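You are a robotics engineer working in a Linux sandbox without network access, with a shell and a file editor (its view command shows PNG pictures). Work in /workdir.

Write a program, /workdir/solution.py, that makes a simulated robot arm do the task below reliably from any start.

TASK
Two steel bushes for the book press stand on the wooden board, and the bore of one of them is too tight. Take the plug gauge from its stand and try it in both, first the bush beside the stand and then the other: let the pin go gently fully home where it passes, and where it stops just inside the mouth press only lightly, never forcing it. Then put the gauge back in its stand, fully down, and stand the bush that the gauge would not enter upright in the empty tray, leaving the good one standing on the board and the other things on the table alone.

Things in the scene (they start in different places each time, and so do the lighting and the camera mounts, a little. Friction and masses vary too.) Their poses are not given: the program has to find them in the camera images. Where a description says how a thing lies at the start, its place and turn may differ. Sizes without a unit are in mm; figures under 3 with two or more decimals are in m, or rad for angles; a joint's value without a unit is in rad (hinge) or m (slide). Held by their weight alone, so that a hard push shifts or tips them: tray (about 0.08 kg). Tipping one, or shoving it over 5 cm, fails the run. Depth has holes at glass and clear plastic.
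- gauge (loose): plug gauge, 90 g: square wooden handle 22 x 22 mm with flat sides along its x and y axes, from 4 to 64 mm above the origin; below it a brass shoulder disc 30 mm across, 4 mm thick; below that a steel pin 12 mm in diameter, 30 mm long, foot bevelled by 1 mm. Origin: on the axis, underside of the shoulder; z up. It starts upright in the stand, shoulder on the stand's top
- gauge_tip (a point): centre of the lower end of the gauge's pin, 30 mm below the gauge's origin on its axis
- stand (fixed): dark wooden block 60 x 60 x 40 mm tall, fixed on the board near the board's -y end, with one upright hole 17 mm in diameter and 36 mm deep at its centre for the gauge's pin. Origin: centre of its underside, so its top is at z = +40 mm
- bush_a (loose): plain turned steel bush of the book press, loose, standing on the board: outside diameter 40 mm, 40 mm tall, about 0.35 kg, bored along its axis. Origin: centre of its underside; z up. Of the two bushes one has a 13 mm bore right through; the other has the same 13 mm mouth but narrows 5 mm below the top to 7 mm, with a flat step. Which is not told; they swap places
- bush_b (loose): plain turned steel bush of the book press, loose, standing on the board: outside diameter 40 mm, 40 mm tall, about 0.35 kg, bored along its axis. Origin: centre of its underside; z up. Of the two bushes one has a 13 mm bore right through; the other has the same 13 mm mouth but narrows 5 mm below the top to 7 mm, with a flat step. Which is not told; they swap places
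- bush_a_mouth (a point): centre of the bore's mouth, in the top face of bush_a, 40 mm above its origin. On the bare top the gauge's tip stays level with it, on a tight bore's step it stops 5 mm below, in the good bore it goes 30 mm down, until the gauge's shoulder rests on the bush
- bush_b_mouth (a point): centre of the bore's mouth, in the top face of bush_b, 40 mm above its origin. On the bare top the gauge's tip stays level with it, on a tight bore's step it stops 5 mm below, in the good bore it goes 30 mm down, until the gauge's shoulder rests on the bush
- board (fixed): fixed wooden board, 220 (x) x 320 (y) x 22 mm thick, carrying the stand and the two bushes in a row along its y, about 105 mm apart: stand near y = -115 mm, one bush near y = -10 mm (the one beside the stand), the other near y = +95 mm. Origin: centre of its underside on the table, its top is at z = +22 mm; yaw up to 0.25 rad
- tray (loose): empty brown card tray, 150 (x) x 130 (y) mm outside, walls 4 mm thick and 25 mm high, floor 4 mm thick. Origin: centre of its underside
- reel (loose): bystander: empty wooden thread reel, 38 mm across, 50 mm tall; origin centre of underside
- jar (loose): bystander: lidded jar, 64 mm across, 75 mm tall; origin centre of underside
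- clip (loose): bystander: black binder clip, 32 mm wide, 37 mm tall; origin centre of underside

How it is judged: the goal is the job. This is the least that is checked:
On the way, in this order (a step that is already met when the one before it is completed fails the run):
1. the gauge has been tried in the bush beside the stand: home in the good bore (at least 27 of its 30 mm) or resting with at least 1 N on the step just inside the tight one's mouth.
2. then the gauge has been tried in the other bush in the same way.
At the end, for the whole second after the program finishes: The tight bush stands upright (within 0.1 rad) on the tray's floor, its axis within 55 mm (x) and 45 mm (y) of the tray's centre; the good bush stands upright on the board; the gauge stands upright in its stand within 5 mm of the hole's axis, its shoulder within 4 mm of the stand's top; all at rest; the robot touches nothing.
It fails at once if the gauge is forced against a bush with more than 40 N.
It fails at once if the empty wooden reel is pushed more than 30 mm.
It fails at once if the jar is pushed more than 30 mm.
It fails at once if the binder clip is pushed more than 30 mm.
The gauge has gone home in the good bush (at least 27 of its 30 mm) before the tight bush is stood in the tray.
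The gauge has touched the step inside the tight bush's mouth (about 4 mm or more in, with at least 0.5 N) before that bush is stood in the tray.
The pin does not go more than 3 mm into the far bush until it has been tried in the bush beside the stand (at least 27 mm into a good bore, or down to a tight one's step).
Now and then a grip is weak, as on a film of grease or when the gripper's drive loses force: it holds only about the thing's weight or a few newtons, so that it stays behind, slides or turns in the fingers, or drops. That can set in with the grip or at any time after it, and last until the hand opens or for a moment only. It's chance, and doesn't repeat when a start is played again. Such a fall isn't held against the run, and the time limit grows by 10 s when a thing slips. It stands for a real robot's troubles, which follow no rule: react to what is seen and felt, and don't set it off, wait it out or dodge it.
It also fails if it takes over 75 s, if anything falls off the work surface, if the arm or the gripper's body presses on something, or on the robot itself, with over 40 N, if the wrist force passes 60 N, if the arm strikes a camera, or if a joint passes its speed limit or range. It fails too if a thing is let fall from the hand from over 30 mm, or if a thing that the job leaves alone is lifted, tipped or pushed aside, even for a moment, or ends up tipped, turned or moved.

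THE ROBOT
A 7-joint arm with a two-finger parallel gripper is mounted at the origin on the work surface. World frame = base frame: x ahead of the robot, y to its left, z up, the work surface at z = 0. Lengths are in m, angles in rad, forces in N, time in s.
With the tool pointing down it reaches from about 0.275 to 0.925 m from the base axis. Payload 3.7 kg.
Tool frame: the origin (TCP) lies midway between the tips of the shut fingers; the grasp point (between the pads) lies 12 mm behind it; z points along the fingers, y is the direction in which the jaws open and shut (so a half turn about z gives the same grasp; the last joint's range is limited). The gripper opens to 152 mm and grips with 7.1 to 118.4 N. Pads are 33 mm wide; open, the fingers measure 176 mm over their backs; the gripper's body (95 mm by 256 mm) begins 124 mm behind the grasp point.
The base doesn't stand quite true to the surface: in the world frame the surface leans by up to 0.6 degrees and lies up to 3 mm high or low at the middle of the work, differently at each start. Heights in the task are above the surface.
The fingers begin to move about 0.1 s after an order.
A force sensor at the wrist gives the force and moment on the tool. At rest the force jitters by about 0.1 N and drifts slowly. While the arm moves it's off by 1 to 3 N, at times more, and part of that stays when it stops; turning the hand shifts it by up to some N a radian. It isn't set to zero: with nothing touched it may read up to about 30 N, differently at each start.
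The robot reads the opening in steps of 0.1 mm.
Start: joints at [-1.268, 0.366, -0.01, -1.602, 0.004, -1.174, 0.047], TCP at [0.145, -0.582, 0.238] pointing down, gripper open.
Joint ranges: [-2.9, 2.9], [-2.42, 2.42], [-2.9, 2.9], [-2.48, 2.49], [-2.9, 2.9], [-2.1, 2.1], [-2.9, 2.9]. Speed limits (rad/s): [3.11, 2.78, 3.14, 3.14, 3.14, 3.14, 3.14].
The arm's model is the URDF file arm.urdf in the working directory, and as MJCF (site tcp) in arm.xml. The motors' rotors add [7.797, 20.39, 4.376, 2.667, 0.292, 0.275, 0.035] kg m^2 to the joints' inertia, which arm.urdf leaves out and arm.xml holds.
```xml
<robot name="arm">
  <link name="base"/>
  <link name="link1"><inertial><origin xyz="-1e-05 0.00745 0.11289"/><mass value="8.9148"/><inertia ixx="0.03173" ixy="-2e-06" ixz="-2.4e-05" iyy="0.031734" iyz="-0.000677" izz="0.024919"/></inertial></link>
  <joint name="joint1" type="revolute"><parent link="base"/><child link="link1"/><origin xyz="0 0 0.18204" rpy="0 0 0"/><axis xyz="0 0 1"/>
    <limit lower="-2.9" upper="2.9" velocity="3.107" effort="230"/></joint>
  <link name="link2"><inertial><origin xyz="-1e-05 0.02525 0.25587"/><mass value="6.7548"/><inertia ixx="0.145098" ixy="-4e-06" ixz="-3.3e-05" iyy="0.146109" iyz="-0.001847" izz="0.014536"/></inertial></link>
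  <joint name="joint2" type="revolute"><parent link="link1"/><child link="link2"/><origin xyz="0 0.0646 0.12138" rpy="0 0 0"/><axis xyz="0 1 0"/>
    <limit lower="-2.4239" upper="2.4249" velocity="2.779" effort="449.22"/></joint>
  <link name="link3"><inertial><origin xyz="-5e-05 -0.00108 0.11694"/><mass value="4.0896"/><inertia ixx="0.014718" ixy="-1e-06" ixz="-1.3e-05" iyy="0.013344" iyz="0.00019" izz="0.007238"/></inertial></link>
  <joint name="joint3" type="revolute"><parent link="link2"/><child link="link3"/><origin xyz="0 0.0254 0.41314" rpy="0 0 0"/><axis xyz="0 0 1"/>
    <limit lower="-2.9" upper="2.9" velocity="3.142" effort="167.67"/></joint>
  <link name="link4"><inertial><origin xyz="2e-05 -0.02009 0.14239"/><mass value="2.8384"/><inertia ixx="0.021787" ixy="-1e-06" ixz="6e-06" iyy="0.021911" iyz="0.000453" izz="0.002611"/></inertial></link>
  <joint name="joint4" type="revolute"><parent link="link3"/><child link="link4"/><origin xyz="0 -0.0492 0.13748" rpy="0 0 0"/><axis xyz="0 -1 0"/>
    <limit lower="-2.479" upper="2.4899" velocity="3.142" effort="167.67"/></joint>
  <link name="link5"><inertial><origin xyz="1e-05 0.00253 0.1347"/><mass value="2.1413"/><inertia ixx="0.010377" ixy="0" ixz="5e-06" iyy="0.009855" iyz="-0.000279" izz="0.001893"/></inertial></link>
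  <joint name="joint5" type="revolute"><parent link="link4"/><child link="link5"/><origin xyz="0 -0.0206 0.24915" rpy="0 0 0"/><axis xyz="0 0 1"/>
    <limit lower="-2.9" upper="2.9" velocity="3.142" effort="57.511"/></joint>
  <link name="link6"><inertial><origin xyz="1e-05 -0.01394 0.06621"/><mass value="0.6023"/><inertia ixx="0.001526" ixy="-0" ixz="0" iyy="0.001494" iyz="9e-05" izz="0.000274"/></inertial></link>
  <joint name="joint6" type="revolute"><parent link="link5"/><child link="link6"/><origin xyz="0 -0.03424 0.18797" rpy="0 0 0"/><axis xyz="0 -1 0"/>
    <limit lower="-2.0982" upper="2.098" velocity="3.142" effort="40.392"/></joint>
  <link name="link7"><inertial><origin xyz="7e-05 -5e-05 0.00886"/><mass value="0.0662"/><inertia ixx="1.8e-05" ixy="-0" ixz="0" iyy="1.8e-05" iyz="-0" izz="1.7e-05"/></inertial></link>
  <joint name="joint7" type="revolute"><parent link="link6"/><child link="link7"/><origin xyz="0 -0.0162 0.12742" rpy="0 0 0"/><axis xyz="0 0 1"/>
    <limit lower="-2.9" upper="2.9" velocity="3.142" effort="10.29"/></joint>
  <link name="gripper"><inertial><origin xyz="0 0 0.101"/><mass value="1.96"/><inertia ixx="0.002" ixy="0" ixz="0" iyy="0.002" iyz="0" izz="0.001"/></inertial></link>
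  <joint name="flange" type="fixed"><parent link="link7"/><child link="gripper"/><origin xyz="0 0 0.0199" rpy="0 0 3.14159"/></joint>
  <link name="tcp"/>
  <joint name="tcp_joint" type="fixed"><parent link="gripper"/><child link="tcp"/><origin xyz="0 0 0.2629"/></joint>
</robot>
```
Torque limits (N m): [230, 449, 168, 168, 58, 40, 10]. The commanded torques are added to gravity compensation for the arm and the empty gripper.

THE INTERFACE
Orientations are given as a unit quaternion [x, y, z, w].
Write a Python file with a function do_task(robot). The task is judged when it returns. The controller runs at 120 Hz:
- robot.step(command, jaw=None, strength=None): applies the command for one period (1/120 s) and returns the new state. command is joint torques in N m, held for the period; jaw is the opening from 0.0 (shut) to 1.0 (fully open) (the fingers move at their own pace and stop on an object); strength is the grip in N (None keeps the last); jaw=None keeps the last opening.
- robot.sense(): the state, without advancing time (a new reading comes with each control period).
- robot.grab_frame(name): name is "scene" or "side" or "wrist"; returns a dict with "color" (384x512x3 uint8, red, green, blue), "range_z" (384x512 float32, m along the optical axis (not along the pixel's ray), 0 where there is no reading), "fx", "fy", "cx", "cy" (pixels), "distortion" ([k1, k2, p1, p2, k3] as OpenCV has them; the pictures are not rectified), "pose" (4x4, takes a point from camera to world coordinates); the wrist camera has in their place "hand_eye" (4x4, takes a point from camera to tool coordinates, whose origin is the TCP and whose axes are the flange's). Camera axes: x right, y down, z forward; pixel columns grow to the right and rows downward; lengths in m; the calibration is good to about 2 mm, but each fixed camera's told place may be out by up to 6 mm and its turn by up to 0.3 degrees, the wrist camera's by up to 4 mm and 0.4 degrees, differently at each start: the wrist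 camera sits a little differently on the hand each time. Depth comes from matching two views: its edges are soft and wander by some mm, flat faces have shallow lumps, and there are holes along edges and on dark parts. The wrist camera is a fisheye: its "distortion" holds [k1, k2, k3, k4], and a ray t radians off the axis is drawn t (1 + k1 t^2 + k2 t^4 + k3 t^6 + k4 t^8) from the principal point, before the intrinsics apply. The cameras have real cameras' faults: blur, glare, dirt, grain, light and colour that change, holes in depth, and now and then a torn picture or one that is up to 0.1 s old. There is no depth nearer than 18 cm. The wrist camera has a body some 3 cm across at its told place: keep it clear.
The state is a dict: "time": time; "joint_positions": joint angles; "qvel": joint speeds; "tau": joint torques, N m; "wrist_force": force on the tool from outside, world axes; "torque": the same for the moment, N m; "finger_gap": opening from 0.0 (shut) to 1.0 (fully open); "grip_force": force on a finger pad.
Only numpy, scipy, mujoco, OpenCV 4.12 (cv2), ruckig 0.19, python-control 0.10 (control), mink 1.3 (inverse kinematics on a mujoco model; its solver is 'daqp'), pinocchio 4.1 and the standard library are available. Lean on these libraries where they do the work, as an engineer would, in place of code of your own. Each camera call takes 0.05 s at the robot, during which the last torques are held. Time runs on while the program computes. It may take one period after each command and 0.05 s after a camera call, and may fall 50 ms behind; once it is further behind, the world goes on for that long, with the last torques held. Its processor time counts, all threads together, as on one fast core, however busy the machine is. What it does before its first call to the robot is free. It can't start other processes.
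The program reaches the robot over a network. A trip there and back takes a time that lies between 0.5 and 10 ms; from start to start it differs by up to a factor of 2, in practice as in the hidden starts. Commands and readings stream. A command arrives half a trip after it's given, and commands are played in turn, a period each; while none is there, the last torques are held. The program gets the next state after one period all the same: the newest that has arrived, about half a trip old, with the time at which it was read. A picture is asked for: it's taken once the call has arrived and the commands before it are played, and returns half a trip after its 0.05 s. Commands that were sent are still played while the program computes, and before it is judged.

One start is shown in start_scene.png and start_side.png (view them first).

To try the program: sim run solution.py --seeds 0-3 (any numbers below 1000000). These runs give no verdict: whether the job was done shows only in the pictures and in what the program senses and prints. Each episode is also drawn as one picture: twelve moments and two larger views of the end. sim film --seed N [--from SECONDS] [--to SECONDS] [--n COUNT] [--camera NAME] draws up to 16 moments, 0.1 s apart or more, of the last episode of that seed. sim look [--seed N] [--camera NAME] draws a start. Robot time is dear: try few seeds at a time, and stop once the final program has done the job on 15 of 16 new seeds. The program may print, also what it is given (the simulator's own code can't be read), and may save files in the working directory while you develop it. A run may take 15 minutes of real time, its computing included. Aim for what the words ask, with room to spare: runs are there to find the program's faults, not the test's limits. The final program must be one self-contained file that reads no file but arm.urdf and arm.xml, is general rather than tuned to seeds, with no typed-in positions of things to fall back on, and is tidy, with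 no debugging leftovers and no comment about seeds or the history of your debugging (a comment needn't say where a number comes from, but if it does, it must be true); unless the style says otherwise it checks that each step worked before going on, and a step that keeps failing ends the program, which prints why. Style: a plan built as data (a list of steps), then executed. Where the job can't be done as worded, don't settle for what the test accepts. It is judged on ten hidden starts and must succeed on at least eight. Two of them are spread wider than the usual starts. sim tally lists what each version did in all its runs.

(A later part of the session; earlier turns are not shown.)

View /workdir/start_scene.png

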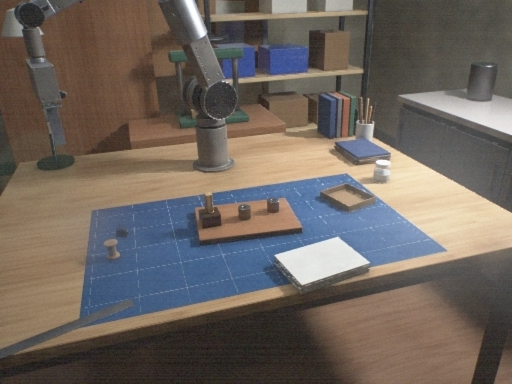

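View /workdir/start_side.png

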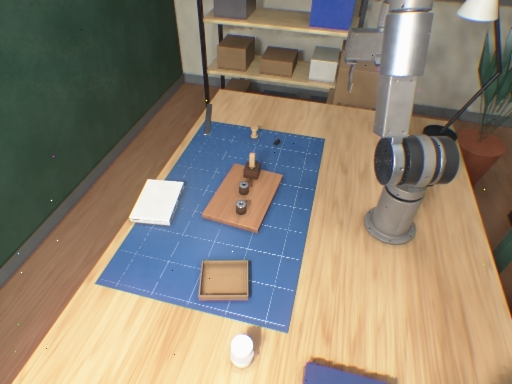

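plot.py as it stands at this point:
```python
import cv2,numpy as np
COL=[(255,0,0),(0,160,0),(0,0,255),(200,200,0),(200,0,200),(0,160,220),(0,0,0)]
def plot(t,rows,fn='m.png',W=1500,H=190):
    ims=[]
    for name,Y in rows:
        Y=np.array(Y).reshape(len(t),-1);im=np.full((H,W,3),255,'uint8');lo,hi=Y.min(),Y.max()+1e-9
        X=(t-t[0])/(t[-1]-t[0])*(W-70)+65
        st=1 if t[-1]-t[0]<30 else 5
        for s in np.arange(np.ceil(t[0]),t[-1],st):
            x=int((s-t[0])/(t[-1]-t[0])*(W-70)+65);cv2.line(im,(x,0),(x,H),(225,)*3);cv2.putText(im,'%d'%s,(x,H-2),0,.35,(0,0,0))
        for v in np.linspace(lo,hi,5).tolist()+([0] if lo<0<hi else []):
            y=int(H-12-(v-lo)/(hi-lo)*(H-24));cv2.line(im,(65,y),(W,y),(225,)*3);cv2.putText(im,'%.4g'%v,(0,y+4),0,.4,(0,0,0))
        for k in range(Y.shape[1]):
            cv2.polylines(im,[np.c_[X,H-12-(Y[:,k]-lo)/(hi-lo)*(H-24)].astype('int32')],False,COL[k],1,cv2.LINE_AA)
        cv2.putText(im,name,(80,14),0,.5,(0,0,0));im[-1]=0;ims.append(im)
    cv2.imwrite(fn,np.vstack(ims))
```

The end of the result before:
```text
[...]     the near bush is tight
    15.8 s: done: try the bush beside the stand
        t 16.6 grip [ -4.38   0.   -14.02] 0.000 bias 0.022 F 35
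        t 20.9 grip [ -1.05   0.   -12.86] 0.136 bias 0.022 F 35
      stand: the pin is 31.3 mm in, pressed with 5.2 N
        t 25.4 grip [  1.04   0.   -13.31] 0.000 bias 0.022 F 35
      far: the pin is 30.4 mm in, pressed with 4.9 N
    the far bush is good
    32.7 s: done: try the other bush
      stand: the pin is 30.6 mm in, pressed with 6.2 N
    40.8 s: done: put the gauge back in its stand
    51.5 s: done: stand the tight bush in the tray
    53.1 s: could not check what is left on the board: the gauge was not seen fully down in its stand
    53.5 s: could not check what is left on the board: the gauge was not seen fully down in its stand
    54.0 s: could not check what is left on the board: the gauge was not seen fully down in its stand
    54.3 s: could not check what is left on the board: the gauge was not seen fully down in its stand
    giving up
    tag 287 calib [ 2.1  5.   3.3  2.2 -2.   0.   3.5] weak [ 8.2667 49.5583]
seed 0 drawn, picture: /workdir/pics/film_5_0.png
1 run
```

View /workdir/pics/film_5_0.png

```bash
cd /workdir; cat > show.py <<'E'
from plot import *;import pickle,sys
V,L,K,tp=pickle.load(open(f'd/r_{sys.argv[1]}.pkl','rb'))
a,b=(float(sys.argv[2]),float(sys.argv[3])) if len(sys.argv)>2 else (0,999)
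full=len(sys.argv)>4
L=L[(L[:,0]>a)&(L[:,0]<b)];print(K)
plot(L[:,0],[('z',L[:,6]),('xy',L[:,4:6]-L[0,4:6]),('err',np.clip(1e3*(L[:-1,1:4]-L[1:,4:7]),-1,1).tolist()+[[0,0,0]]),('F',L[:,7:10]-L[0,7:10]),('grip',np.c_[L[:,14],L[:,13]*1000,L[:,15]])],H=180)
I=[]
for t,f,tool,c in V:
    if a<t<b:
        im=f['color'][...,::-1];im=cv2.resize(im[:280,90:420] if full else im[110:270,140:320],(320,280),interpolation=cv2.INTER_CUBIC);cv2.putText(im,'%.1f'%t,(5,20),0,.7,(0,0,255),2);I.append(im)
while len(I)%5:I.append(I[0]*0)
cv2.imwrite('m2.png',np.vstack([np.hstack(I[i:i+5]) for i in range(0,len(I),5)]))
E
python show.py 287 7 56
```

View /workdir/m.png

View /workdir/m2.png

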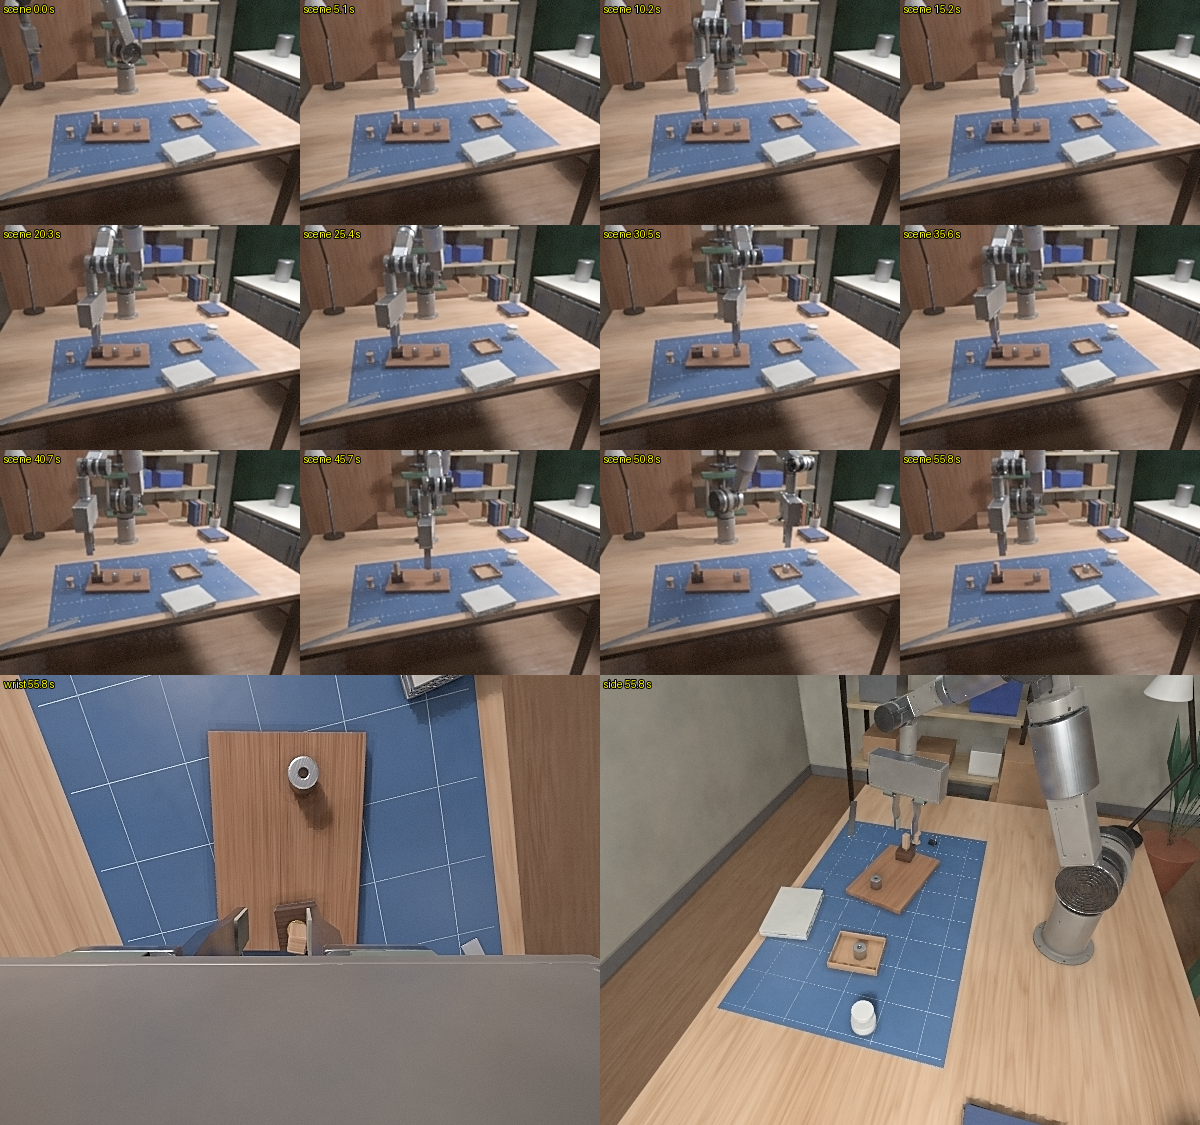

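```text
{'mouths': {'near': array([0.5975083 , 0.22760832, 0.04862281]), 'far': array([ 0.64125538, -0.07006593,  0.06493732]), 'stand': array([ 0.58529896, -0.26950928,  0.06411091])}, 'board': (array([ 0.597, -0.157,  0.   ]), np.float64(-0.23499999999999965)), 'tray': (array([0.6075, 0.2255, 0.    ]), np.float64(0.029203673205104863)), 'stand': (array([ 0.58554854, -0.26942493,  0.0639241 ]), np.float64(1.48)), 'up': array([-1.28766222e-05, -5.17666919e-03,  9.99986601e-01])}
```

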